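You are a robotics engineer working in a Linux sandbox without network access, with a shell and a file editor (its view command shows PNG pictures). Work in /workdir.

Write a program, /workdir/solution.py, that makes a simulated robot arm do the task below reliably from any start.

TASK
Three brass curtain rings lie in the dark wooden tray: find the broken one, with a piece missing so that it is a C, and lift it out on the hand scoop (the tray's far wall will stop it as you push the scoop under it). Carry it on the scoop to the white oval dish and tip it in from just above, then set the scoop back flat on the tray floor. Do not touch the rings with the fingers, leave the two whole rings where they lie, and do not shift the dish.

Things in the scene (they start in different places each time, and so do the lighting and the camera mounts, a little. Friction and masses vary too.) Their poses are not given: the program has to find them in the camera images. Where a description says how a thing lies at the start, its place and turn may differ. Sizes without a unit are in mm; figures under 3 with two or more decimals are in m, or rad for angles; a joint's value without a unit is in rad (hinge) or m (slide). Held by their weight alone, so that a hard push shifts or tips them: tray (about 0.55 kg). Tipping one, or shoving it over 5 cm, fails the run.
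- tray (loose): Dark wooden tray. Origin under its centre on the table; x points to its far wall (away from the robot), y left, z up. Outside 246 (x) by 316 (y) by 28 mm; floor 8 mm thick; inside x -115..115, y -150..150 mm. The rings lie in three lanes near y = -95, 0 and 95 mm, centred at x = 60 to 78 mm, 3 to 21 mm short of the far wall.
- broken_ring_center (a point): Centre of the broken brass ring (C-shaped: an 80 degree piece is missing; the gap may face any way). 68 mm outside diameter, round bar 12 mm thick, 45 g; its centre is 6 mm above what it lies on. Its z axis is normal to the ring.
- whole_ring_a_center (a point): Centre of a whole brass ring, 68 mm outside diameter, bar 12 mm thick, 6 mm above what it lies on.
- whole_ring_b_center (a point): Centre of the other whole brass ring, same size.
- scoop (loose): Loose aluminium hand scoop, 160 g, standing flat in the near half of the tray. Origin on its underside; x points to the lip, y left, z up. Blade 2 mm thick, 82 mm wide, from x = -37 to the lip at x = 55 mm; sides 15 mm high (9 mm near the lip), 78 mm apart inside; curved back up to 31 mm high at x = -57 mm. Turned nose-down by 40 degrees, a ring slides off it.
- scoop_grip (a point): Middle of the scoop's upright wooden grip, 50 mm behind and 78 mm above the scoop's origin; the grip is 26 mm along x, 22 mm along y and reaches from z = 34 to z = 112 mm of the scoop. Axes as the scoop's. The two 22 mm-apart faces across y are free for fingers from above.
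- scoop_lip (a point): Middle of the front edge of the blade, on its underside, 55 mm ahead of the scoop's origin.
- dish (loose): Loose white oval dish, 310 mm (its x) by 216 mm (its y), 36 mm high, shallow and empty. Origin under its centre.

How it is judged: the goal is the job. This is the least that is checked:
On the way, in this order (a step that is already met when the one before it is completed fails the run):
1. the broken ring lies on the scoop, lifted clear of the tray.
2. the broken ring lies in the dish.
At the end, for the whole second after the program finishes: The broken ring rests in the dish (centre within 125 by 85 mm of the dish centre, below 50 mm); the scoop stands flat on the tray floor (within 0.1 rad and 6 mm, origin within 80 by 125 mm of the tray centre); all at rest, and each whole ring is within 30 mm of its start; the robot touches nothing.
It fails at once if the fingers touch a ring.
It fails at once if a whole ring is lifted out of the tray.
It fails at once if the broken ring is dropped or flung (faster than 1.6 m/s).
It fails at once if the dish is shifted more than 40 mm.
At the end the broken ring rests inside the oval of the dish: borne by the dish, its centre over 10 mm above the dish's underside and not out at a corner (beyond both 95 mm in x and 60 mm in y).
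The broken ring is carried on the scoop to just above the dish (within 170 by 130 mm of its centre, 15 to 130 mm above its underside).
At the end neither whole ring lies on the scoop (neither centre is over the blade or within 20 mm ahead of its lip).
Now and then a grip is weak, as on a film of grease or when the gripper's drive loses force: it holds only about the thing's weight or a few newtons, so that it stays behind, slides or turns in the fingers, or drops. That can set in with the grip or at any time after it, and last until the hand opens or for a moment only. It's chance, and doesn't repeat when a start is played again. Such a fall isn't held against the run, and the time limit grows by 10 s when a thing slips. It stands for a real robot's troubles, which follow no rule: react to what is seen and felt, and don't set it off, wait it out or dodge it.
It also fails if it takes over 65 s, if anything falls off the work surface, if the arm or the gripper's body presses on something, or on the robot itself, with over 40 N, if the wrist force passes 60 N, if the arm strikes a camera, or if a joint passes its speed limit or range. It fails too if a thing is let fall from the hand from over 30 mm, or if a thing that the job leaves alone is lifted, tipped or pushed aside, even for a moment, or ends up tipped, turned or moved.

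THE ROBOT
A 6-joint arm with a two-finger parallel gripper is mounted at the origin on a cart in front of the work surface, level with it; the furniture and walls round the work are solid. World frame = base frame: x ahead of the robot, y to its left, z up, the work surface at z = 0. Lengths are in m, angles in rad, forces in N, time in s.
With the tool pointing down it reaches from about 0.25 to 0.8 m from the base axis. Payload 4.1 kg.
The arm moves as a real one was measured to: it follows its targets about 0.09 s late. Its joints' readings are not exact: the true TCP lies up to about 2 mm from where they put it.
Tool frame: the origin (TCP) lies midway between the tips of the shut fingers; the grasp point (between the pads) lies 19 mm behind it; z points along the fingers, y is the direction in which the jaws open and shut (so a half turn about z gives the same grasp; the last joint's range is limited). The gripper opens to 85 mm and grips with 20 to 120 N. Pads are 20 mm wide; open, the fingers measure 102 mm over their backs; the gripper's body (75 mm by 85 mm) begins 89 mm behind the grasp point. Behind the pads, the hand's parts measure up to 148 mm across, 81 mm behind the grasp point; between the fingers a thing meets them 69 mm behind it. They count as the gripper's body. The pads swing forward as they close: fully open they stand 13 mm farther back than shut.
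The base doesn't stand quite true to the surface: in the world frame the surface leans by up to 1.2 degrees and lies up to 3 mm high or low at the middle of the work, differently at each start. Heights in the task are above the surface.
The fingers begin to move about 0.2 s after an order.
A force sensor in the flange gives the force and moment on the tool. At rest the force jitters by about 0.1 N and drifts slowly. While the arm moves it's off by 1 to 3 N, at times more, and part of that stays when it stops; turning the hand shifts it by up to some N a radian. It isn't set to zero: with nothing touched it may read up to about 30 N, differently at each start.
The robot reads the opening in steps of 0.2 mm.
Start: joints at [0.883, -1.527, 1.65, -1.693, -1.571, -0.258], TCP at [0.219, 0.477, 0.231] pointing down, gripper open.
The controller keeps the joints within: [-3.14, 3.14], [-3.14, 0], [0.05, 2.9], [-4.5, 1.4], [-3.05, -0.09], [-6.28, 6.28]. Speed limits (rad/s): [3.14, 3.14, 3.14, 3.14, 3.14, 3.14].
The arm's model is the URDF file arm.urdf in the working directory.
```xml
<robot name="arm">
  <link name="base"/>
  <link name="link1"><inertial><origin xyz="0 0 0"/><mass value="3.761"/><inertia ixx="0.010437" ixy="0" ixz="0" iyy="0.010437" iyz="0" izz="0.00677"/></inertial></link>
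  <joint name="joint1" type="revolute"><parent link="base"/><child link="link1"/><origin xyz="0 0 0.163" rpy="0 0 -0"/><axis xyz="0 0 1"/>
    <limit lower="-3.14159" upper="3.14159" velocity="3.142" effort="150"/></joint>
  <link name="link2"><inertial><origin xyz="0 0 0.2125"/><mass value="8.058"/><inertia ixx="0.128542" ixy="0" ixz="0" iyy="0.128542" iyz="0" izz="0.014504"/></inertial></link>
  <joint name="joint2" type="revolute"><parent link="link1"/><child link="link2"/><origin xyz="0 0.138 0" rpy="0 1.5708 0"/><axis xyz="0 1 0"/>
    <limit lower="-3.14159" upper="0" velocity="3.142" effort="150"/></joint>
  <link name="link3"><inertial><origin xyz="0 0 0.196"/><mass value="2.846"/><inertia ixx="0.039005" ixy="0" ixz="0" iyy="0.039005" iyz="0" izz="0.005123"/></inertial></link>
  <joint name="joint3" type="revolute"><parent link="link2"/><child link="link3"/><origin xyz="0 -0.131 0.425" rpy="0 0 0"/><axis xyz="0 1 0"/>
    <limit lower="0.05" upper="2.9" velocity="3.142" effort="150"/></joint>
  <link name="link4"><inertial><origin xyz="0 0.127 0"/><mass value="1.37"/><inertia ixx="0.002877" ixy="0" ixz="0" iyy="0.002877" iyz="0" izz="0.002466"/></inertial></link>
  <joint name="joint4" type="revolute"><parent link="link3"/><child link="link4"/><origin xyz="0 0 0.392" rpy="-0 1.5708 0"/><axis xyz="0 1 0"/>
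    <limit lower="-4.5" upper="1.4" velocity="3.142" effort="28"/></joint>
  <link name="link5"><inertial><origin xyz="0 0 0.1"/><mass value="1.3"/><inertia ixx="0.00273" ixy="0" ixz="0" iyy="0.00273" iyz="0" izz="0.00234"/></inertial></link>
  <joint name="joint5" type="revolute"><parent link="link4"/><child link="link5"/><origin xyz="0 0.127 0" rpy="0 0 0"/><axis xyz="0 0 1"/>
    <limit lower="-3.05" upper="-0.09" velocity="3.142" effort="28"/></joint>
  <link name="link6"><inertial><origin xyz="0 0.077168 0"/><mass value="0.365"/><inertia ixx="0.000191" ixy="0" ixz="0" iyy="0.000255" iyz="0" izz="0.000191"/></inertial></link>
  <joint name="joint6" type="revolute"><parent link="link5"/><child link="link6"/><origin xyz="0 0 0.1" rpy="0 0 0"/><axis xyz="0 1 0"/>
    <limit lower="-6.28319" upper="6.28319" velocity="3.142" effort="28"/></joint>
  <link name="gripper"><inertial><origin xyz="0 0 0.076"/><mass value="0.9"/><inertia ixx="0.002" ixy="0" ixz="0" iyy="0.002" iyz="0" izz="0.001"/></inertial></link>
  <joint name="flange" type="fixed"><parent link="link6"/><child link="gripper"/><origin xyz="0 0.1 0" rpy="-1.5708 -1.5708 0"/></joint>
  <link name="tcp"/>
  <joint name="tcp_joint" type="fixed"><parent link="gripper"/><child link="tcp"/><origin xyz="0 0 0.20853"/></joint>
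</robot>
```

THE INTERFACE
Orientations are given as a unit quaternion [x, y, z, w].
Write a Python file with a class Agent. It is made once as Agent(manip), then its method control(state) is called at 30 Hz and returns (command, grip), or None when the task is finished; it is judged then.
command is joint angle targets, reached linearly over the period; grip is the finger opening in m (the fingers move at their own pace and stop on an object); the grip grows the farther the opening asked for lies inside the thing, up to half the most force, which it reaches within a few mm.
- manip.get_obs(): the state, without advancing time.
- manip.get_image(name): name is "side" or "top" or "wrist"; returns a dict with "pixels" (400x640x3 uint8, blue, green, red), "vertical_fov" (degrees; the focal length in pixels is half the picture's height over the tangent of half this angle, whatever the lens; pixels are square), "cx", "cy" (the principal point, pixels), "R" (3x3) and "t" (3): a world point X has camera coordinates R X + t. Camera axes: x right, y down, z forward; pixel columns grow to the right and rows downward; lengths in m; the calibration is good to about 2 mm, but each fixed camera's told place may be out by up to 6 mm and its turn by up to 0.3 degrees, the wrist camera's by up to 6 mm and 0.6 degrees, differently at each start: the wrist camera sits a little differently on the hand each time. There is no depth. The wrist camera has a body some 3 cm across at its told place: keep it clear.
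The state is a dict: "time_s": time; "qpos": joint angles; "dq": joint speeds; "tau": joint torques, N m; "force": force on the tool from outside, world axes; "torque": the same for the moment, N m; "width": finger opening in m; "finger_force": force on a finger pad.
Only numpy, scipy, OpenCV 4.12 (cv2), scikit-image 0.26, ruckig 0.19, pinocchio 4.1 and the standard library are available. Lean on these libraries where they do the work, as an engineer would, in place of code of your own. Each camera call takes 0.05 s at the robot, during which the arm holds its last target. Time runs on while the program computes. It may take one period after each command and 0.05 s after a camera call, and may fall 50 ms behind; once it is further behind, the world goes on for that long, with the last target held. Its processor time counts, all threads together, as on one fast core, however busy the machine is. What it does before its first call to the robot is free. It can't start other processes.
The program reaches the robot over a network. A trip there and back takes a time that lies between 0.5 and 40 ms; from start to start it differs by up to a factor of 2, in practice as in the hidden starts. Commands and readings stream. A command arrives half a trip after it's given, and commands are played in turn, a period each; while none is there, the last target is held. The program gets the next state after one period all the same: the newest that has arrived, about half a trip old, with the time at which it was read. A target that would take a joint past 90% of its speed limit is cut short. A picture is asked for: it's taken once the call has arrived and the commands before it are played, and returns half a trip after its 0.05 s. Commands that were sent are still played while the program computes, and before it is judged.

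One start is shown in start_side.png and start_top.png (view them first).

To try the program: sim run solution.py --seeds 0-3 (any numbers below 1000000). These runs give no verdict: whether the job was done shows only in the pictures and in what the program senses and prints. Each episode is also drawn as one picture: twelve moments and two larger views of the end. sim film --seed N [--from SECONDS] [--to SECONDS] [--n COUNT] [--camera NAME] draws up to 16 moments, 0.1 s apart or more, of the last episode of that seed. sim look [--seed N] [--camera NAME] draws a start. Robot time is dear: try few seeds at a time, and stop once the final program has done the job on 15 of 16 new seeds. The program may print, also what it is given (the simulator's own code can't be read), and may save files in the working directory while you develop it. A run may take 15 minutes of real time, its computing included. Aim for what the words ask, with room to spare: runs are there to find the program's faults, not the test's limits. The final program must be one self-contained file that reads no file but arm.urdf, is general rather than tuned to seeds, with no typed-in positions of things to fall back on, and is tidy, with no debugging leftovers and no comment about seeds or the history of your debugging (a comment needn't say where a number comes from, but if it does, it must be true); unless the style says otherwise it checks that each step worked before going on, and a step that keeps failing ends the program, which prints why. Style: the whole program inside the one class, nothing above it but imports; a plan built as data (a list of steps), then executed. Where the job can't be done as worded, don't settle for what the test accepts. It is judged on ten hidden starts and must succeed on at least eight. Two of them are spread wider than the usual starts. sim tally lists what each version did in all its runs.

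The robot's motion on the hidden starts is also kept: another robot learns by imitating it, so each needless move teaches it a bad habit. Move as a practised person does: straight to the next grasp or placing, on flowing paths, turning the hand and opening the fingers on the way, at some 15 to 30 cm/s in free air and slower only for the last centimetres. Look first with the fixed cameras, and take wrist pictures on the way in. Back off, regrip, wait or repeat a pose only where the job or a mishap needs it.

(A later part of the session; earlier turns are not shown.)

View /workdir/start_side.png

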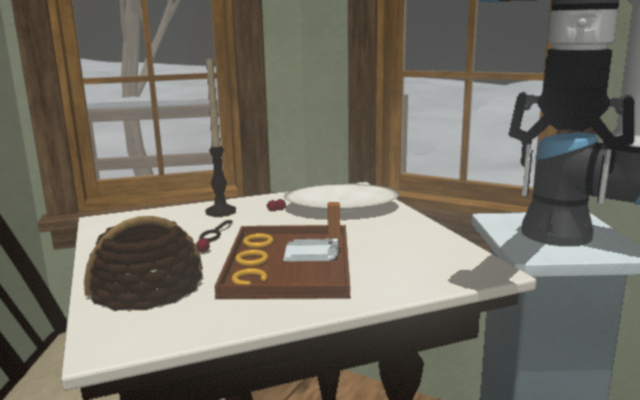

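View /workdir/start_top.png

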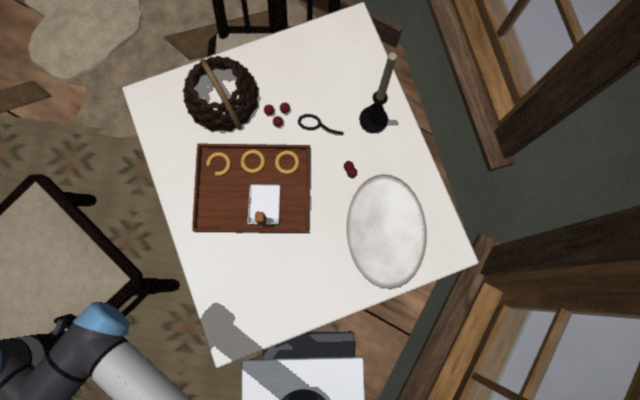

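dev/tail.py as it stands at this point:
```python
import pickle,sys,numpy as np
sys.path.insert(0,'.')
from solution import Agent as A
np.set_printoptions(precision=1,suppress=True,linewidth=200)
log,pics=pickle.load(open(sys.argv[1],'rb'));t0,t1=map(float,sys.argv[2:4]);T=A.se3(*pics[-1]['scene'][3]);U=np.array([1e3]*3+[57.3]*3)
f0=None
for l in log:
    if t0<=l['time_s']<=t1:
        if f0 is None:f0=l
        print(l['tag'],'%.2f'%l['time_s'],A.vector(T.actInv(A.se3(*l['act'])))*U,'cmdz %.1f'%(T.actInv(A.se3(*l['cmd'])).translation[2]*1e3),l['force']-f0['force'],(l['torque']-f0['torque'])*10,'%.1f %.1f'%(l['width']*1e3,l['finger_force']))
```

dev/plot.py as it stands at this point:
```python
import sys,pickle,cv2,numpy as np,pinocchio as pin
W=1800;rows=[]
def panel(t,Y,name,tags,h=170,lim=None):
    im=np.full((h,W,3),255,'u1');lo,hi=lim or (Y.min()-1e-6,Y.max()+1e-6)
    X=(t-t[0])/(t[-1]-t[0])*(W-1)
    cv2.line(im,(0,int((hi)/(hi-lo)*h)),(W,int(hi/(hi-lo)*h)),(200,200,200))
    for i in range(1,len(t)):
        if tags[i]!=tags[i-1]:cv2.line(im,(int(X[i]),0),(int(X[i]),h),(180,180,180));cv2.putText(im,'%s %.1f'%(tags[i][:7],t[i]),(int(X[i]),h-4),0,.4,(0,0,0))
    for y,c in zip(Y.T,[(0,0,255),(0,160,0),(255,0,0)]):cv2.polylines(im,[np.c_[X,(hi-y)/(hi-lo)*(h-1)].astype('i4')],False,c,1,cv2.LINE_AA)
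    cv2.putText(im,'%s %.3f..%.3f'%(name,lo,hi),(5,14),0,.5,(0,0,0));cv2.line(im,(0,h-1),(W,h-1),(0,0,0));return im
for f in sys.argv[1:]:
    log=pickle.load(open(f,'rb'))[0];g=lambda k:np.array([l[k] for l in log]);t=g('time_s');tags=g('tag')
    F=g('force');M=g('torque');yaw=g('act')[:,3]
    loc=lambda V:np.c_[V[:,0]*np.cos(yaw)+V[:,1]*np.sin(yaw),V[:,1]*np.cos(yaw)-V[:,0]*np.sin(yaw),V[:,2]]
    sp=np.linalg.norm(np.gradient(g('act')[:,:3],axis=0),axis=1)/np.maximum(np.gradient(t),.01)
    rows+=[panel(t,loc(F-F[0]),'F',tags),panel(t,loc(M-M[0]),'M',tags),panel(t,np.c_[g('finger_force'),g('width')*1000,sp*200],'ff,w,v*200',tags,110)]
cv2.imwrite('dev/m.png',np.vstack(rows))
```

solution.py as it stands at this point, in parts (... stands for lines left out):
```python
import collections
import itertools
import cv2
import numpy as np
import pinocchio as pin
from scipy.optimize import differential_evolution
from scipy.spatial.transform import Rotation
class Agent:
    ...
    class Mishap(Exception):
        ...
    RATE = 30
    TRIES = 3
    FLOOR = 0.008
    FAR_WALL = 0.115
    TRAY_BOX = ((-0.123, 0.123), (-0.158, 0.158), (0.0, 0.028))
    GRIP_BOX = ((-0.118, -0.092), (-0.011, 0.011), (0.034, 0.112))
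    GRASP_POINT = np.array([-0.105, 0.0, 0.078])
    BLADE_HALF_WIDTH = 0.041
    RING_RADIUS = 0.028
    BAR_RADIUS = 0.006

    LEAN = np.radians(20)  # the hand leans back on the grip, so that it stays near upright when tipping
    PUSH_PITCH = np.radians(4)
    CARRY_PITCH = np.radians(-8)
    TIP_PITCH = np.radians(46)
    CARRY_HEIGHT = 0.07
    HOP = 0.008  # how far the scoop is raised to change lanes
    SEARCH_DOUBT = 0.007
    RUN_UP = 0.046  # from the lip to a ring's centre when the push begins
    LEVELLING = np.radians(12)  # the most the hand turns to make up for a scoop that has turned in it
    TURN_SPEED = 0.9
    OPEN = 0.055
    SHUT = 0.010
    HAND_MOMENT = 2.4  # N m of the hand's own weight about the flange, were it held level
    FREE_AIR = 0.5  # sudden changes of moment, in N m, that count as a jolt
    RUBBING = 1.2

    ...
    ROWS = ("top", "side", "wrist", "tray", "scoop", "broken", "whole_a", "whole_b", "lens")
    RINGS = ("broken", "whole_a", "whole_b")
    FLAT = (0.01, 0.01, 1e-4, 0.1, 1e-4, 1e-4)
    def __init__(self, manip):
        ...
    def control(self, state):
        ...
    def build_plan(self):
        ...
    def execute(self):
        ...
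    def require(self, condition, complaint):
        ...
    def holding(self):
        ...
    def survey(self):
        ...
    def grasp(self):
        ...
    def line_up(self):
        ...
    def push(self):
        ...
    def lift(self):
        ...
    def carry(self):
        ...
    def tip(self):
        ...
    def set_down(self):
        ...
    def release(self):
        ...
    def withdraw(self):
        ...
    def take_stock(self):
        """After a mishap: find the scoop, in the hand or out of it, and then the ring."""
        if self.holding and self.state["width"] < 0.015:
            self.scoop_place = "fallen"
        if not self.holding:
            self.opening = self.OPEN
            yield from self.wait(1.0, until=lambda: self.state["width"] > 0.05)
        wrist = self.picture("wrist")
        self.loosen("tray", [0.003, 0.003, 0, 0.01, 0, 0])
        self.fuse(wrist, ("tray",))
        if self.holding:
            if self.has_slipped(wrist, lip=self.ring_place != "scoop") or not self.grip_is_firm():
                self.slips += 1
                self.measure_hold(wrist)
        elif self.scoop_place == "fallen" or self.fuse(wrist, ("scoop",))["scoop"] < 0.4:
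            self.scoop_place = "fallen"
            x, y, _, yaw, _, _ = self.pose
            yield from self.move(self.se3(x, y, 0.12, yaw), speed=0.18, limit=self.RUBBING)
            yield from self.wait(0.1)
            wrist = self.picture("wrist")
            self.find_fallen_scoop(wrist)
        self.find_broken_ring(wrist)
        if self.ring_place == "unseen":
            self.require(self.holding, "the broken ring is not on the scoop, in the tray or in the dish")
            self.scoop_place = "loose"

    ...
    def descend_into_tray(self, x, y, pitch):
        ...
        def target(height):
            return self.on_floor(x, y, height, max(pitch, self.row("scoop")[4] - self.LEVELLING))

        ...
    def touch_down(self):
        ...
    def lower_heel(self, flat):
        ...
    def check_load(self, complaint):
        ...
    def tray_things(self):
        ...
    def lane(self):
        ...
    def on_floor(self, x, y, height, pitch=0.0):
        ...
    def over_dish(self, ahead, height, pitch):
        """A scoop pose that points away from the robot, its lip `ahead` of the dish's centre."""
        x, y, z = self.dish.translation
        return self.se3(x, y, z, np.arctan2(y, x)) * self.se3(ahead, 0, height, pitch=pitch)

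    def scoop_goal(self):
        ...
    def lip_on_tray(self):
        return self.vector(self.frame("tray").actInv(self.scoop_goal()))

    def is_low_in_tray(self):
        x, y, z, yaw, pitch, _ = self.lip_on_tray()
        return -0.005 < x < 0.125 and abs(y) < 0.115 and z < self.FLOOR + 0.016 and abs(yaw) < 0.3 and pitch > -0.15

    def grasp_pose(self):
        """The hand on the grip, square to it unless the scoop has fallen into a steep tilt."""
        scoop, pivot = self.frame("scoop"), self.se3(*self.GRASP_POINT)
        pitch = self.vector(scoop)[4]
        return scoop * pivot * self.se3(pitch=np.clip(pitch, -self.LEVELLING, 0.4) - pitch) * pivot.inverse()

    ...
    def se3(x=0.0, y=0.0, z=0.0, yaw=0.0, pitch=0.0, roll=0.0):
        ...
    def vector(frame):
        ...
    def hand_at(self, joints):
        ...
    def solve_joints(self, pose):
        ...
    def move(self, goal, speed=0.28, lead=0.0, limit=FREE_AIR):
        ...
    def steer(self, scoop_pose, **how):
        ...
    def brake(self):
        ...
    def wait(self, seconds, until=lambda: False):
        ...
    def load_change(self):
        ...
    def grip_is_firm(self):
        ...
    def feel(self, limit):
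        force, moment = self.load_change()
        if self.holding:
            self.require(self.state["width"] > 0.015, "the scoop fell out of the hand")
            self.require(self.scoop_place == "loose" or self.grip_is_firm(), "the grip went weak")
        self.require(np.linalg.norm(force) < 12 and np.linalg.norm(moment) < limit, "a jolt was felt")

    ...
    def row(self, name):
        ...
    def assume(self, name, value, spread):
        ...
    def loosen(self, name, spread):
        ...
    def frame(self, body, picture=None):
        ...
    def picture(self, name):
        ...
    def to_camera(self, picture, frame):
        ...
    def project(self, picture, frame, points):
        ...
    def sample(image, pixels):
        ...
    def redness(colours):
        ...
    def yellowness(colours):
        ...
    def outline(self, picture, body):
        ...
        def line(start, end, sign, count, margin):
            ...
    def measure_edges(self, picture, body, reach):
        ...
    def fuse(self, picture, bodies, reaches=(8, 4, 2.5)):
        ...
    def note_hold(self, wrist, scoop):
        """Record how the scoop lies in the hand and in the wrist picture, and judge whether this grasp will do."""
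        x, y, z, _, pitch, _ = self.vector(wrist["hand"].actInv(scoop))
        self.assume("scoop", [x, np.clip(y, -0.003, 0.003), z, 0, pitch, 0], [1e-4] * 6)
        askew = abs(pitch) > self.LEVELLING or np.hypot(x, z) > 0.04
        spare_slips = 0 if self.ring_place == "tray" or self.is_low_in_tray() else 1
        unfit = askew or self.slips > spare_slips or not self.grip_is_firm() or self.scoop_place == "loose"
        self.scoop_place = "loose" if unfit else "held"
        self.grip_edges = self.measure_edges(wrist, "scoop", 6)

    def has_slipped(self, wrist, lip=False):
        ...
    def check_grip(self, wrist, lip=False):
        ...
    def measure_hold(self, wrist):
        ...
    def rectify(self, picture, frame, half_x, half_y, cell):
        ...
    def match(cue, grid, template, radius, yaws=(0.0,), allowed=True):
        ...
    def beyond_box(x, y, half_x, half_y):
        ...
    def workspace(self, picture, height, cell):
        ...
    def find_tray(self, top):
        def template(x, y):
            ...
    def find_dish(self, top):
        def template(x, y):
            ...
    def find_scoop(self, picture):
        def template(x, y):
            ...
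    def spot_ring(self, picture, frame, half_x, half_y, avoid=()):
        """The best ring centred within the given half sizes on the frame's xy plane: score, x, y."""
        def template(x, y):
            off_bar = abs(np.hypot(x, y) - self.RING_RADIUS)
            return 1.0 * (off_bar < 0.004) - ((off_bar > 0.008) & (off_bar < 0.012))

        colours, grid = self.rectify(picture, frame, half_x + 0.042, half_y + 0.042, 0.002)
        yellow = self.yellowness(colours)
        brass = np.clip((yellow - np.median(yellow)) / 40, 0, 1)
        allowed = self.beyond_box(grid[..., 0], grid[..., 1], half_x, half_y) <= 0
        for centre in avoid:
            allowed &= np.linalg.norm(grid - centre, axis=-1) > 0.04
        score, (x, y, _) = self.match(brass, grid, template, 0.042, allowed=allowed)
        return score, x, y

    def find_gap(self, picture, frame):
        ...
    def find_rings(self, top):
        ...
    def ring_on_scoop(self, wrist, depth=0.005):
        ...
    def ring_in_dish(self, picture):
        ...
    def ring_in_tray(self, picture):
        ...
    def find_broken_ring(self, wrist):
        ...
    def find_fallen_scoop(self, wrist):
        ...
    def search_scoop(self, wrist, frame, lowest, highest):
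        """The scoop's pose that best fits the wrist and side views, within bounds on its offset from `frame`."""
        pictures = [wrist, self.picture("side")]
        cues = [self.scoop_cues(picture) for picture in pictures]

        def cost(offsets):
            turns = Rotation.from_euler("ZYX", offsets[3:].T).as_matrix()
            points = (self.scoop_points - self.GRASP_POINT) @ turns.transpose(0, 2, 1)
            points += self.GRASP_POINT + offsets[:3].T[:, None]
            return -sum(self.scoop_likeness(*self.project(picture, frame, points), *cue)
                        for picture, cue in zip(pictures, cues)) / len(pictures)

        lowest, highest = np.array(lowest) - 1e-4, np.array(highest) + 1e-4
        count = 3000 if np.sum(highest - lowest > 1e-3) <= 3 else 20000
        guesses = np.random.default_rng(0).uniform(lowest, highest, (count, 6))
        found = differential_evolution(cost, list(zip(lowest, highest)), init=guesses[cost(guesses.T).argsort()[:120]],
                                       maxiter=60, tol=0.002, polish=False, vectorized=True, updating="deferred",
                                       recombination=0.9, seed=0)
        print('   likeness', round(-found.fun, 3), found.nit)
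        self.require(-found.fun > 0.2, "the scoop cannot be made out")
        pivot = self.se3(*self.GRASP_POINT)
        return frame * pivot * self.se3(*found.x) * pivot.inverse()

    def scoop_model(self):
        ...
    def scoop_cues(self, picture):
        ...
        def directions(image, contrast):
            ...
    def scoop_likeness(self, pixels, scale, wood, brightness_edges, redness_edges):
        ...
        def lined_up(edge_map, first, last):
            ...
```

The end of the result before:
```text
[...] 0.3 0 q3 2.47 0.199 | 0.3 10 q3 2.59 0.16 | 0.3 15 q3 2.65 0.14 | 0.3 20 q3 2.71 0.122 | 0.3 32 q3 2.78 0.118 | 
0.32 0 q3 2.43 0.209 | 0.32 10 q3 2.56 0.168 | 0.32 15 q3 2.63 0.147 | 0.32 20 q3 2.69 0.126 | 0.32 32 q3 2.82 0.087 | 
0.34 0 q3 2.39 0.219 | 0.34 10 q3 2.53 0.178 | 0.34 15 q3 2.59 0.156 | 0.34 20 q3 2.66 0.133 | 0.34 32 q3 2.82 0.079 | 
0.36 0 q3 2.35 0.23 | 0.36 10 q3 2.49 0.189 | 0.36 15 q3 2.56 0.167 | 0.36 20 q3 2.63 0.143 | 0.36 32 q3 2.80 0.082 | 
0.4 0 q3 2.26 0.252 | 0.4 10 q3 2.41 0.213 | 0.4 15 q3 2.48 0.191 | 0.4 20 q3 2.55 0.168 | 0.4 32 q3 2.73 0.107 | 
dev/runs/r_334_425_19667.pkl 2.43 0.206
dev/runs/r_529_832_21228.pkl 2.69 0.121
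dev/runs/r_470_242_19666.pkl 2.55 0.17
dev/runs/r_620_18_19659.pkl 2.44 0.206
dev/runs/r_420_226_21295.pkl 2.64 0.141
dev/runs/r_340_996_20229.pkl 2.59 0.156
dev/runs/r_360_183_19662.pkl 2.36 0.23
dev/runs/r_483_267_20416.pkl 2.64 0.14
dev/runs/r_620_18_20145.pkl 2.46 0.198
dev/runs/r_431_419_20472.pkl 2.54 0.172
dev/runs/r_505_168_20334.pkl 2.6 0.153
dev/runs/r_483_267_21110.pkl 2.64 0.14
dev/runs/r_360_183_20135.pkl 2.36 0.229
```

```bash
cd /workdir; python dev/tail.py dev/runs/r_529_832_21228.pkl 15.45 16.1 | cut -c1-150; python - <<'E'
s=open('solution.py').read()
def sub(a,b):
    global s
    assert s.count(a)==1,(a,s.count(a));s=s.replace(a,b)
sub("np.radians(20)  # the hand leans back on the grip, so that it stays near upright when tipping","np.radians(15)  # the hand leans back on the grip, so that it reaches less far forward when tipping")
sub("CARRY_PITCH = np.radians(-8)","CARRY_PITCH = np.radians(-5)")
sub("    LEVELLING = np.radians(12)  # the most the hand turns to make up for a scoop that has turned in it\n","    ELBOW_LIMIT = 2.76  # folded much further, the wrist meets the upper arm\n")
sub('''            return self.on_floor(x, y, height, max(pitch, self.row("scoop")[4] - self.LEVELLING))
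''','''            room = self.room_to_lean(self.on_floor(x, y, 0))
            return self.on_floor(x, y, height, max(pitch, self.row("scoop")[4] - room))
''')
sub("np.clip(pitch, -self.LEVELLING, 0.4)","np.clip(pitch, -self.room_to_lean(scoop), 0.4)")
sub("askew = abs(pitch) > self.LEVELLING","askew = abs(pitch) > 0.13")
sub("    def grasp_pose(self):",'''    def room_to_lean(self, scoop):
        """How much further than usual the hand may lean back there; near the base the arm is too folded."""
        return np.interp(np.hypot(*scoop.act(self.GRASP_POINT)[:2]), [0.36, 0.48], np.radians([6, 24]))

    def grasp_pose(self):''')
sub('''        """A scoop pose that points away from the robot, its lip `ahead` of the dish's centre."""
        x, y, z = self.dish.translation
        return self.se3(x, y, z, np.arctan2(y, x)) * self.se3(ahead, 0, height, pitch=pitch)
''','''        """A scoop pose with its lip `ahead` of the dish's centre.

        It points away from the robot, or more from the tray's side if the wrist would come too near the base.
        """
        x, y, z = self.dish.translation
        reach, wrist_behind, nearest = np.hypot(x, y), 0.235, 0.26
        aside = np.arccos(np.clip((reach ** 2 + wrist_behind ** 2 - nearest ** 2) / (2 * reach * wrist_behind), 0, 1))
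        heading = np.arctan2(y, x) + np.copysign(aside, y - self.row("tray")[1])
        return self.se3(x, y, z, heading) * self.se3(ahead, 0, height, pitch=pitch)
''')
sub('''        if self.holding:
            self.require(self.state["width"] > 0.015''','''        self.require(self.joints[2] < self.ELBOW_LIMIT, "the arm would fold against itself")
        if self.holding:
            self.require(self.state["width"] > 0.015''')
sub('''            return -sum(self.scoop_likeness(*self.project(picture, frame, points), *cue)
                        for picture, cue in zip(pictures, cues)) / len(pictures)
''','''            lowest_point = (points @ on_table.rotation[2]).min(1) + on_table.translation[2]
            likeness = [self.scoop_likeness(*self.project(picture, frame, points), *cue)
                        for picture, cue in zip(pictures, cues)]
            return 10 * np.maximum(-0.004 - lowest_point, 0) - np.mean(likeness, axis=0)
''')
sub("        cues = [self.scoop_cues(picture) for picture in pictures]\n","        cues = [self.scoop_cues(picture) for picture in pictures]\n        on_table = self.frame(\"tray\").actInv(frame)\n")
sub('-found.fun > 0.2, "the scoop cannot be made out"','-found.fun > (0.08 if self.holding else 0.2), "the scoop cannot be made out"')
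sub("np.median(yellow)) / 40","np.median(yellow)) / 32")
open('solution.py','w').write(s)
E
python dev/bench.py | grep 483; cat > dev/dry.py <<'E'
# kinematic dry run over wide layouts: elbow fold, joint speed, wrist radius, candlestick clearance
import sys,numpy as np
sys.path.insert(0,'.')
from solution import Agent as A
np.set_printoptions(precision=2,suppress=True,linewidth=200)
rng=np.random.default_rng(0);R=[]
class D(A):
    def picture(s,n):return {'hand':s.se3(*s.pose)}
    def fuse(s,*a):return {'scoop':1}
    def feel(s,l):pass
    def grip_is_firm(s):return True
    def note_hold(s,w,sc):s.assume('scoop',0,[1e-4]*6);s.scoop_place='held'
    def check_grip(s,*a,**k):pass
    def ring_on_scoop(s,*a):return s.tag!='tip'
    def ring_in_dish(s,*a):return True
    def load_change(s):return (np.array([0,0,5.*(s.lip_on_tray()[2]<.008)]),np.zeros(3))
import io,contextlib
for k in range(150):
    a=D(None);t=[rng.uniform(.41,.64),rng.uniform(.02,.21),0,rng.uniform(-.33,.33),0,0];a.row('tray')[:]=t
    d=[rng.uniform(.34,.66),min(rng.uniform(-.42,-.12),t[1]-.28)];a.dish=a.se3(*d)
    for n,y in zip(a.RINGS,rng.permutation([-.095,0,.095])):a.row(n)[:3]=[rng.uniform(.06,.078),y,.014]
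    a.row('scoop')[:]=[.01,rng.uniform(-.095,.095),.008,rng.uniform(-.12,.12),0,0]
    q=np.array([0.883,-1.527,1.65,-1.693,-1.571,-0.258]);Q=[];W=[]
    with contextlib.redirect_stdout(io.StringIO()) as o:
      while (r:=a.control(dict(qpos=q,force=np.zeros(3),torque=np.zeros(3),width=.04))) is not None:
        q=r[0];Q.append(q);a.hand_at(q);W.append(np.hypot(*a.data.oMi[5].translation[:2]))
    Q=np.array(Q);R.append([Q[:,2].max(),abs(np.diff(Q,axis=0)).max()*30/3.14,min(W),len(Q)/30,Q[:,4].max(),Q[:,4].min(),'Done' in o.getvalue(),*t[:2],*d])
R=np.array(R);print('max',R.max(0),'\nmin',R.min(0));print(R[R[:,0].argsort()[-3:]]);print(R[R[:,1].argsort()[-3:]])
E
python dev/dry.py
```

```text
grasp 15.46 [ 15.9 -94.8   8.4   0.2   0.1   0. ] cmdz 8.2 [0. 0. 0.] [0. 0. 0.] 55.0 0.0
grasp 15.49 [ 15.8 -94.8   8.3   0.2   0.1   0. ] cmdz 8.2 [0.4 0.2 0. ] [-0.1 -0.1 -0. ] 52.6 0.0
grasp 15.53 [ 15.8 -94.8   8.3   0.2   0.1   0. ] cmdz 8.2 [ 0.2  0.5 -0.1] [-0.  -0.1  0.1] 47.9 0.0
grasp 15.56 [ 15.8 -94.8   8.3   0.2   0.1   0. ] cmdz 8.2 [ 0.4 -0.1  0. ] [-0.  -0.1  0.1] 42.8 0.0
grasp 15.59 [ 15.8 -94.8   8.2   0.2   0.1   0. ] cmdz 8.2 [ 0.5 -0.1 -0.1] [-0.   0.2  0.1] 37.8 0.0
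grasp 15.62 [ 15.8 -94.8   8.2   0.2   0.1   0. ] cmdz 8.2 [0.5 0.3 0. ] [-0.1  0.   0.1] 32.9 0.0
grasp 15.66 [ 15.8 -94.8   8.2   0.2   0.1   0. ] cmdz 8.2 [0.5 0.1 0.1] [ 0. -0.  0.] 27.8 0.0
grasp 15.69 [ 15.8 -94.9   8.3   0.2   0.1   0. ] cmdz 8.2 [0.7 0.1 0. ] [-0.2 -0.4  0.1] 22.9 0.0
lift 15.72 [ 16.  -94.8   8.5   0.2   0.1   0. ] cmdz 8.3 [ 1.4 -0.5  2. ] [-1.8 -3.5  0. ] 20.5 59.3
lift 15.82 [ 16.  -94.8   8.5   0.2   0.1   0. ] cmdz 8.4 [ 1.3 -0.4  1.9] [-1.1 -3.3  0.3] 20.5 59.2
lift 15.85 [ 16.  -94.8   8.5   0.2   0.1   0. ] cmdz 8.8 [ 1.4 -0.3  1.8] [-1.1 -3.4  0.3] 20.5 59.2
lift 15.88 [ 16.  -94.9   8.5   0.2   0.1   0. ] cmdz 9.5 [-0.3 -1.6  2.4] [-3.7  0.3 -1. ] 20.5 59.9
lift 15.92 [ 15.9 -94.9   8.6   0.2   0.1   0. ] cmdz 10.7 [ 0.9 -0.8  0.3] [-1.9 -1.2 -0.2] 20.5 59.6
lift 15.95 [ 15.7 -94.9   8.8   0.2   0.    0. ] cmdz 12.5 [ 1.3 -0.5 -1.1] [-1.7  1.2 -0.6] 20.9 47.4
lift 15.98 [ 15.4 -94.8   9.2   0.2  -0.    0. ] cmdz 14.4 [ 0.9  0.5 -1.4] [-0.1  0.9  0.2] 21.7 13.6
lift 16.02 [ 15.2 -94.8  10.2   0.2  -0.1   0. ] cmdz 15.8 [ 1.4 -0.2 -0.6] [-0.6 -0.1  0.1] 21.7 7.7
lift 16.05 [ 14.8 -94.8  11.5   0.2  -0.3   0. ] cmdz 16.8 [ 1.   0.5 -0.7] [-0.7  0.1  0.1] 21.9 6.4
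lift 16.08 [ 14.5 -94.8  13.1   0.2  -0.5   0. ] cmdz 17.2 [ 0.9  0.7 -0.8] [-0.6  0.4  0.1] 21.9 6.0
r_483_267_21110.pkl take_stock BAD likeness 0.124 26 0.31s [ 28.2   0.4  -3.5   0.  -14.7   0. ]
r_483_267_21110.pkl take_stock BAD likeness 0.132 19 0.24s [ 27.6   0.4  -3.   -0.  -13.7   0. ]
r_483_267_21110.pkl take_stock BAD likeness 0.132 23 0.29s [ 27.7   0.4  -3.    0.  -13.8   0. ]
max [ 2.62  6.23  0.35 16.87 -1.31 -1.58  1.    0.64  0.21  0.65 -0.12] 
min [ 2.15  0.32  0.17 12.93 -1.55 -1.8   1.    0.41  0.02  0.34 -0.42]
[[ 2.6   0.35  0.18 13.43 -1.4  -1.68  1.    0.43  0.07  0.47 -0.21]
 [ 2.61  0.5   0.18 14.33 -1.37 -1.66  1.    0.41  0.05  0.54 -0.4 ]
 [ 2.62  0.44  0.18 13.   -1.38 -1.67  1.    0.42  0.04  0.57 -0.24]]
[[ 2.51  0.69  0.23 14.9  -1.48 -1.65  1.    0.47  0.1   0.65 -0.34]
 [ 2.59  0.83  0.19 15.47 -1.48 -1.69  1.    0.41  0.16  0.64 -0.4 ]
 [ 2.37  6.23  0.28 14.3  -1.48 -1.65  1.    0.54  0.03  0.65 -0.4 ]]
```

```bash
cd /workdir; python - <<'E'
s=open('solution.py').read()
def sub(a,b):
    global s
    assert s.count(a)==1,(a,s.count(a));s=s.replace(a,b)
sub('''        It points away from the robot, or more from the tray's side if the wrist would come too near the base.
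''','''        It points away from the robot, or more from the tray's side if the wrist would come too near the base.
        A dish at the edge of the arm's reach is served short of its centre, where its floor is higher.
''')
sub('''        return self.se3(x, y, z, heading) * self.se3(ahead, 0, height, pitch=pitch)
''','''        short = np.clip(reach - 0.70, 0, 0.05)
        return self.se3(x, y, z, heading) * self.se3(ahead - short, 0, height + 0.2 * short, pitch=pitch)
''')
open('solution.py','w').write(s)
E
python dev/dry.py | tail -3
cat dev/wrap.py > dev/wj.py; cat >> dev/wj.py <<'E'
    once=False
    def push(s):
        if not s.once:
            s.once=True;s.pose[2]+=.0045;yield from s.wait(.3)
        yield from super().push()
E
(sim run dev/wb.py --seeds 8; sim run dev/wc.py --seeds 9; sim run dev/wj.py --seeds 13) | grep -v 'shifts\|drawn\|1 run\|fuse grasp' | cut -c1-190
```

```text
[[ 2.51  0.59  0.23 14.8  -1.47 -1.66  1.    0.47  0.1   0.65 -0.34]
 [ 2.59  0.6   0.19 15.2  -1.47 -1.69  1.    0.41  0.16  0.64 -0.4 ]
 [ 2.37  0.63  0.28 14.13 -1.47 -1.66  1.    0.54  0.03  0.65 -0.4 ]]
seed 8: ran (25.24 s, 0.81 s of it while the program computed)
  peaks (forces smoothed over 0.04 s; joint_speed as a share of its limit): {'wrist_N': 25.67, 'joint_speed': 0.54}
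  printed:
       contact -0.9
       on scoop [0.78 0.02 0.  ]
       on scoop [0.74 0.01 0.  ]
       on scoop [0.8  0.01 0.01]
       on scoop [0.06 0.03 0.  ]
       in dish [ 0.62  0.02 -0.01]
       WEAK at 13.21
    set_down: the grip went weak
     14.3 fuse take_stock wrist {'tray': 0.79} scoop [-0.1   0.24 -0.14  0.    0.01  0.  ] tray [533.42 144.65  -1.09   6.73   0.15   0.22]
       likeness 0.446 35
       fallen [ -82.5 -141.5   60.4    3.4  -35.8   -0.7]
       on scoop [ 0.01  0.03 -0.01]
       in dish [ 0.74  0.02 -0.01]
       likeness 0.382 24
       hold [ 23.5   0.2  63.2   0.  -32.5   0. ] loose
       contact -3.5
     23.8 fuse withdraw wrist {'tray': 0.57, 'scoop': 0.83} scoop [ 20.01 -61.12   8.    -0.54   0.    -0.  ] tray [532.2  144.79  -1.61   6.67   0.15   0.26]
       in dish [ 0.76  0.02 -0.01]
    Done: the broken ring is in the dish and the scoop is back in the tray.
    dev/runs/r_505_168_21530.pkl
seed 9: ran (18.66 s, 0.35 s of it while the program computed)
  peaks (forces smoothed over 0.04 s; joint_speed as a share of its limit): {'wrist_N': 7.14, 'joint_speed': 0.33}
  printed:
       contact -0.9
       on scoop [ 0.82  0.02 -0.  ]
       on scoop [ 0.82  0.01 -0.  ]
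       on scoop [ 0.8   0.01 -0.  ]
       WEAK at 10.78
    tip: the grip went weak
     11.4 fuse take_stock wrist {'tray': 0.27} scoop [ 0.23  0.09 -0.25  0.    0.04  0.  ] tray [556.34 100.84  -3.06   4.94   0.41  -0.25]
       likeness 0.121 24
       hold [ 32.9   0.2  27.4   0.  -31.2   0. ] loose
       on scoop [ 0.09 -0.   -0.01]
       in dish [ 0.75  0.02 -0.01]
       likeness 0.295 19
       hold [ 30.3   0.3  -3.7   0.  -20.7   0. ] loose
       contact -1.4
     17.2 fuse withdraw wrist {'tray': 0.66, 'scoop': 0.9} scoop [ 15.27 -57.54   8.    -0.21   0.    -0.  ] tray [556.91 100.22  -2.76   4.96   0.45  -0.31]
       in dish [ 0.7   0.01 -0.02]
    Done: the broken ring is in the dish and the scoop is back in the tray.
    dev/runs/r_483_267_21606.pkl
seed 13: ran (17.54 s, 0.35 s of it while the program computed)
  peaks (forces smoothed over 0.04 s; joint_speed as a share of its limit): {'wrist_N': 2.96, 'joint_speed': 0.4}
  printed:
       contact 0.3
       on scoop [0.8  0.02 0.  ]
       on scoop [0.81 0.01 0.  ]
       on scoop [0.81 0.01 0.  ]
       on scoop [0.04 0.03 0.01]
       in dish [0.76 0.01 0.  ]
       contact 0.7
     16.1 fuse withdraw wrist {'tray': 0.96, 'scoop': 0.75} scoop [ 23.18 -59.95   8.01  -0.52  -0.    -0.  ] tray [588.21 130.11  -0.29 -10.2    0.77   0.41]
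       in dish [0.75 0.01 0.  ]
    Done: the broken ring is in the dish and the scoop is back in the tray.
    dev/runs/r_329_224_21666.pkl
```

```bash
cd /workdir; cat > dev/judge.py <<'E'
import pickle,sys,cv2,numpy as np,io,contextlib
sys.path.insert(0,'.')
from solution import Agent as A
np.set_printoptions(precision=1,suppress=True,linewidth=200)
def prep(p):
    p['smooth']=cv2.GaussianBlur(p['pixels'],(3,3),0).astype('f4');return p
for f in sys.argv[1:]:
    log,pics=pickle.load(open(f,'rb'))
    if pics[-1]['tag']!='withdraw':print(f,'not finished');continue
    ref=[p for p in pics if p['holding']][0];a=A(None);a.scene=ref['scene'].copy();a.covariance=ref['cov'].copy()
    before={n:a.frame(n).translation.copy() for n in('tray','whole_a','whole_b')}
    w=prep(pics[-2]);a.loosen('tray',[.01,.01,0,.03,0,0]);a.fuse(w,('tray',),(12,8,4,2.5));a.assume('scoop',pics[-1]['scene'][4],a.FLAT)
    for n in a.RINGS[1:]:a.loosen(n,[.01,.01,0,0,0,0])
    seen=a.fuse(w,('tray','scoop')+a.RINGS[1:]);a.find_dish(prep(pics[0]));d0=a.dish.translation.copy();a.find_dish(prep(pics[-1]));d1=a.dish.translation
    r=a.spot_ring(pics[-1],a.dish*a.se3(z=.016),.12,.08)
    F=np.array([l['force'] for l in log]);hp=np.array([np.linalg.norm(F[i]-np.median(F[max(0,i-20):i+1],0)) for i in range(len(F))]);k=hp.argmax()
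    print(f[9:],'moved mm:',{n:round(float(np.linalg.norm(a.frame(n).translation[:2]-v[:2])*1e3),1) for n,v in before.items()},'dish %.0f'%(np.linalg.norm(d1-d0)*1e3),'| ring in dish %.2f (%.0f,%.0f)'%(r[0],r[1]*1e3,r[2]*1e3),'| lip',a.row('scoop')[:2]*1e3,'fit',np.array(list(seen.values())),'| peak %.1f N %s %.1f'%(hp[k],log[k]['tag'],log[k]['time_s']))
E
python dev/judge.py $(ls -t dev/runs/*.pkl); python dev/tail.py dev/runs/r_505_168_21530.pkl 21.6 22.9 | cut -c1-140; python dev/plot.py dev/runs/r_329_224_21666.pkl dev/runs/r_505_168_21530.pkl
```

View /workdir/dev/m.png

```text
r_329_224_21666.pkl moved mm: {'tray': 0.5, 'whole_a': 1.7, 'whole_b': 1.8} dish 0 | ring in dish 0.75 (12,0) | lip [ 23.2 -60. ] fit [1.  0.8 1.  1. ] | peak 5.1 N release 15.2
r_483_267_21606.pkl moved mm: {'tray': 0.5, 'whole_a': 1.8, 'whole_b': 2.0} dish 4 | ring in dish 0.71 (16,-2) | lip [ 15.4 -57.5] fit [0.7 0.9 0.9 0.7] | peak 8.9 N release 16.5
r_505_168_21530.pkl moved mm: {'tray': 0.8, 'whole_a': 2.1, 'whole_b': 2.2} dish 0 | ring in dish 0.75 (16,-14) | lip [ 20.  -61.6] fit [0.6 0.8 0.2 0.4] | peak 15.5 N release 22.8
r_420_226_21295.pkl moved mm: {'tray': 1.1, 'whole_a': 1.7, 'whole_b': 1.9} dish 0 | ring in dish 0.75 (16,-10) | lip [ 24.9 -59.3] fit [0.9 0.9 1.  1. ] | peak 5.4 N release 20.0
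r_529_832_21228.pkl moved mm: {'tray': 0.7, 'whole_a': 1.3, 'whole_b': 1.5} dish 0 | ring in dish 0.77 (16,4) | lip [ 15.2 -59. ] fit [0.9 0.8 0.8 0.8] | peak 6.0 N release 26.6
dev/runs/r_483_267_21110.pkl not finished
r_431_419_20472.pkl moved mm: {'tray': 1.3, 'whole_a': 2.3, 'whole_b': 2.0} dish 0 | ring in dish 0.73 (8,-6) | lip [ 20.3 -57.9] fit [0.9 0.8 1.  1. ] | peak 5.7 N lift 7.2
r_483_267_20416.pkl moved mm: {'tray': 1.2, 'whole_a': 2.9, 'whole_b': 3.2} dish 0 | ring in dish 0.72 (8,-6) | lip [  5.9 -57.7] fit [0.6 0.9 0.7 0.5] | peak 18.5 N set_down 16.4
dev/runs/r_505_168_20334.pkl not finished
r_340_996_20229.pkl moved mm: {'tray': 1.7, 'whole_a': 2.6, 'whole_b': 2.5} dish 8 | ring in dish 0.72 (6,-8) | lip [ 16.7 -59.7] fit [0.9 0.8 1.  1. ] | peak 6.8 N release 18.3
r_620_18_20145.pkl moved mm: {'tray': 0.7, 'whole_a': 0.9, 'whole_b': 1.3} dish 0 | ring in dish 0.73 (16,-8) | lip [ 18.  -59.4] fit [0.9 0.8 1.  1. ] | peak 7.2 N release 16.9
r_360_183_20135.pkl moved mm: {'tray': 1.1, 'whole_a': 1.8, 'whole_b': 1.7} dish 0 | ring in dish 0.75 (12,-4) | lip [ 13.6 -60.4] fit [0.9 0.8 1.  1. ] | peak 4.7 N release 15.8
dev/runs/r_334_425_19667.pkl not finished
dev/runs/r_470_242_19666.pkl not finished
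dev/runs/r_360_183_19662.pkl not finished
dev/runs/r_620_18_19659.pkl not finished
set_down 21.60 [-37.6 -60.5 -27.3   0.   32.6  -0. ] cmdz -28.0 [0. 0. 0.] [0. 0. 0.] 20.5 60.0
set_down 21.63 [-37.6 -60.5 -27.5   0.   32.6  -0. ] cmdz -28.2 [0.1 0.1 0. ] [-0.   0.1  0. ] 20.5 60.0
set_down 21.67 [-37.6 -60.5 -27.8   0.   32.6  -0. ] cmdz -28.4 [-0.1  0.7  0.7] [-0.   0.1  0. ] 20.5 60.0
set_down 21.70 [-37.6 -60.5 -28.    0.   32.6  -0. ] cmdz -28.7 [-0.2  0.3  0.4] [-0.   0.1  0. ] 20.5 60.0
set_down 21.73 [-37.6 -60.5 -28.2   0.   32.6  -0. ] cmdz -28.9 [-0.   0.3  0.7] [-0.  0. -0.] 20.5 60.0
set_down 21.77 [-37.6 -60.5 -28.5   0.   32.6  -0. ] cmdz -29.1 [0.1 0.6 0.6] [0.1 0.1 0.1] 20.5 60.0
set_down 21.80 [-37.5 -60.5 -28.7   0.   32.6  -0. ] cmdz -29.4 [0.3 0.3 0.8] [-0.1  0.2 -0.1] 20.5 60.0
set_down 21.83 [-37.5 -60.5 -28.9   0.   32.6  -0. ] cmdz -29.6 [0.1 0.5 0.5] [-0.   0.   0.1] 20.5 60.0
set_down 21.87 [-37.5 -60.5 -29.2   0.   32.6  -0. ] cmdz -29.8 [-0.4  0.3  0.8] [0.1 0.1 0.2] 20.5 60.0
set_down 21.90 [-37.5 -60.5 -29.4   0.   32.6  -0. ] cmdz -30.1 [-0.2  0.2  0.9] [-0.   0.1  0. ] 20.5 60.0
set_down 21.93 [-37.5 -60.5 -29.6   0.   32.6  -0. ] cmdz -30.3 [-0.2 -0.1  0.8] [0.1 0.1 0.1] 20.5 60.0
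set_down 21.97 [-37.5 -60.5 -29.9   0.   32.6  -0. ] cmdz -30.5 [ 0.2 -0.3  0.7] [0.  0.2 0.1] 20.5 60.0
set_down 22.00 [-37.5 -60.5 -30.1   0.   32.6  -0. ] cmdz -30.8 [0.3 0.4 0.9] [ 0.1  0.2 -0. ] 20.5 60.0
set_down 22.03 [-37.5 -60.5 -30.3   0.   32.6  -0. ] cmdz -31.0 [-0.1  0.   2.1] [0.3 1.  0.1] 20.5 60.1
set_down 22.07 [-37.5 -60.5 -30.5   0.   32.6  -0. ] cmdz -31.2 [-0.2  0.   2.7] [0.2 1.4 0.2] 20.5 60.2
set_down 22.10 [-37.4 -60.5 -30.7   0.   32.6  -0. ] cmdz -31.5 [-1.   0.1  4. ] [0.4 2.1 0.2] 20.5 60.3
set_down 22.13 [-37.4 -60.6 -30.9   0.   32.6  -0.1] cmdz -31.7 [-1.2 -0.1  4.8] [0.4 2.6 0.2] 20.5 60.4
set_down 22.17 [-37.3 -60.6 -31.    0.   32.6  -0.1] cmdz -31.9 [-1.2 -0.5  6.1] [0.4 3.2 0.2] 20.5 60.5
set_down 22.20 [-37.3 -60.6 -31.2   0.   32.6  -0.1] cmdz -32.2 [-1.3 -0.5  6.9] [0.5 3.7 0.2] 20.5 60.6
set_down 22.23 [-37.2 -60.6 -31.4   0.   32.6  -0.1] cmdz -32.4 [-1.8  0.1  7.8] [0.5 4.3 0.2] 20.5 60.7
set_down 22.27 [-37.2 -60.6 -31.6   0.   32.6  -0.1] cmdz -32.6 [-2.1  0.1  8.6] [0.4 5.  0.2] 20.5 60.8
set_down 22.30 [-37.1 -60.6 -31.7   0.   32.6  -0.1] cmdz -32.9 [-2.1 -0.2  9.6] [0.3 5.8 0.1] 20.5 60.9
set_down 22.33 [-37.1 -60.6 -31.9   0.   32.6  -0.1] cmdz -33.1 [-2.1  0.2 10.5] [0.4 6.4 0.2] 20.5 61.0
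set_down 22.37 [-37.  -60.6 -32.1   0.   32.6  -0.1] cmdz -33.3 [-1.9  0.  11. ] [0.2 7.  0.1] 20.5 61.1
set_down 22.40 [-36.9 -60.7 -32.2   0.   32.5  -0.1] cmdz -33.6 [-2.1  0.1 12. ] [0.3 7.7 0.1] 20.5 61.2
set_down 22.43 [-36.9 -60.7 -32.4   0.   32.5  -0.1] cmdz -33.8 [-2.2  0.5 12.9] [0.2 8.2 0. ] 20.5 61.2
set_down 22.47 [-36.8 -60.7 -32.6   0.   32.5  -0.1] cmdz -34.0 [-2.1  0.2 12.7] [-0.1  8.3  0. ] 20.5 61.2
set_down 22.50 [-36.8 -60.7 -32.8   0.   32.5  -0.1] cmdz -34.3 [-1.6 -0.4 12.4] [-2.1  7.2  0.1] 20.5 61.2
set_down 22.53 [-36.8 -60.8 -33.    0.   32.5  -0.1] cmdz -34.5 [-2.8  0.3 13.8] [-1.2  8.9  0. ] 20.5 61.3
set_down 22.57 [-36.8 -60.8 -33.2   0.   32.5  -0.1] cmdz -34.7 [-2.   0.  12.6] [-2.1  7.9 -0.1] 20.5 61.1
set_down 22.60 [-36.8 -60.8 -33.5   0.   32.5  -0.1] cmdz -35.0 [-2.4  0.2 14.1] [-1.5  9.  -0.1] 20.5 61.2
set_down 22.63 [-36.8 -60.8 -33.7   0.   32.5  -0.1] cmdz -35.2 [-2.  -0.  12.5] [-1.9  8.   0. ] 20.5 61.1
set_down 22.67 [-36.8 -60.8 -33.9   0.   32.5  -0.1] cmdz -35.4 [-2.6  0.  14.2] [-1.4  9.1  0.1] 20.5 61.2
set_down 22.70 [-36.8 -60.8 -34.1   0.   32.5  -0.1] cmdz -35.7 [-3.3 -0.3 17.1] [-2.7 14.5 -0.3] 20.5 61.4
release 22.73 [-36.8 -60.8 -34.2   0.   32.5  -0.1] cmdz -35.7 [-4.8  0.1 22.8] [-2.2 21.9 -0.4] 20.5 62.0
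release 22.77 [-36.7 -60.8 -34.3   0.   32.5  -0.1] cmdz -35.7 [-5.2  0.1 26.1] [-2.2 26.4 -0.4] 20.5 62.4
release 22.80 [-36.6 -60.9 -34.3   0.   32.5  -0.1] cmdz -35.7 [-5.7 -0.1 27.6] [-2.  28.3 -0.4] 20.5 62.5
release 22.83 [-36.6 -60.9 -34.3   0.   32.5  -0.1] cmdz -35.7 [-6.3 -0.2 27.4] [-2.  29.3 -0.5] 20.5 62.6
release 22.87 [-36.6 -60.9 -34.3   0.   32.5  -0.1] cmdz -35.7 [-6.3 -0.2 27.4] [-2.1 29.1 -0.4] 20.5 62.6
release 22.90 [-36.6 -60.9 -34.3   0.   32.5  -0.1] cmdz -35.7 [-5.8 -0.4 27.5] [-2.1 29.3 -0.6] 20.5 62.6
```

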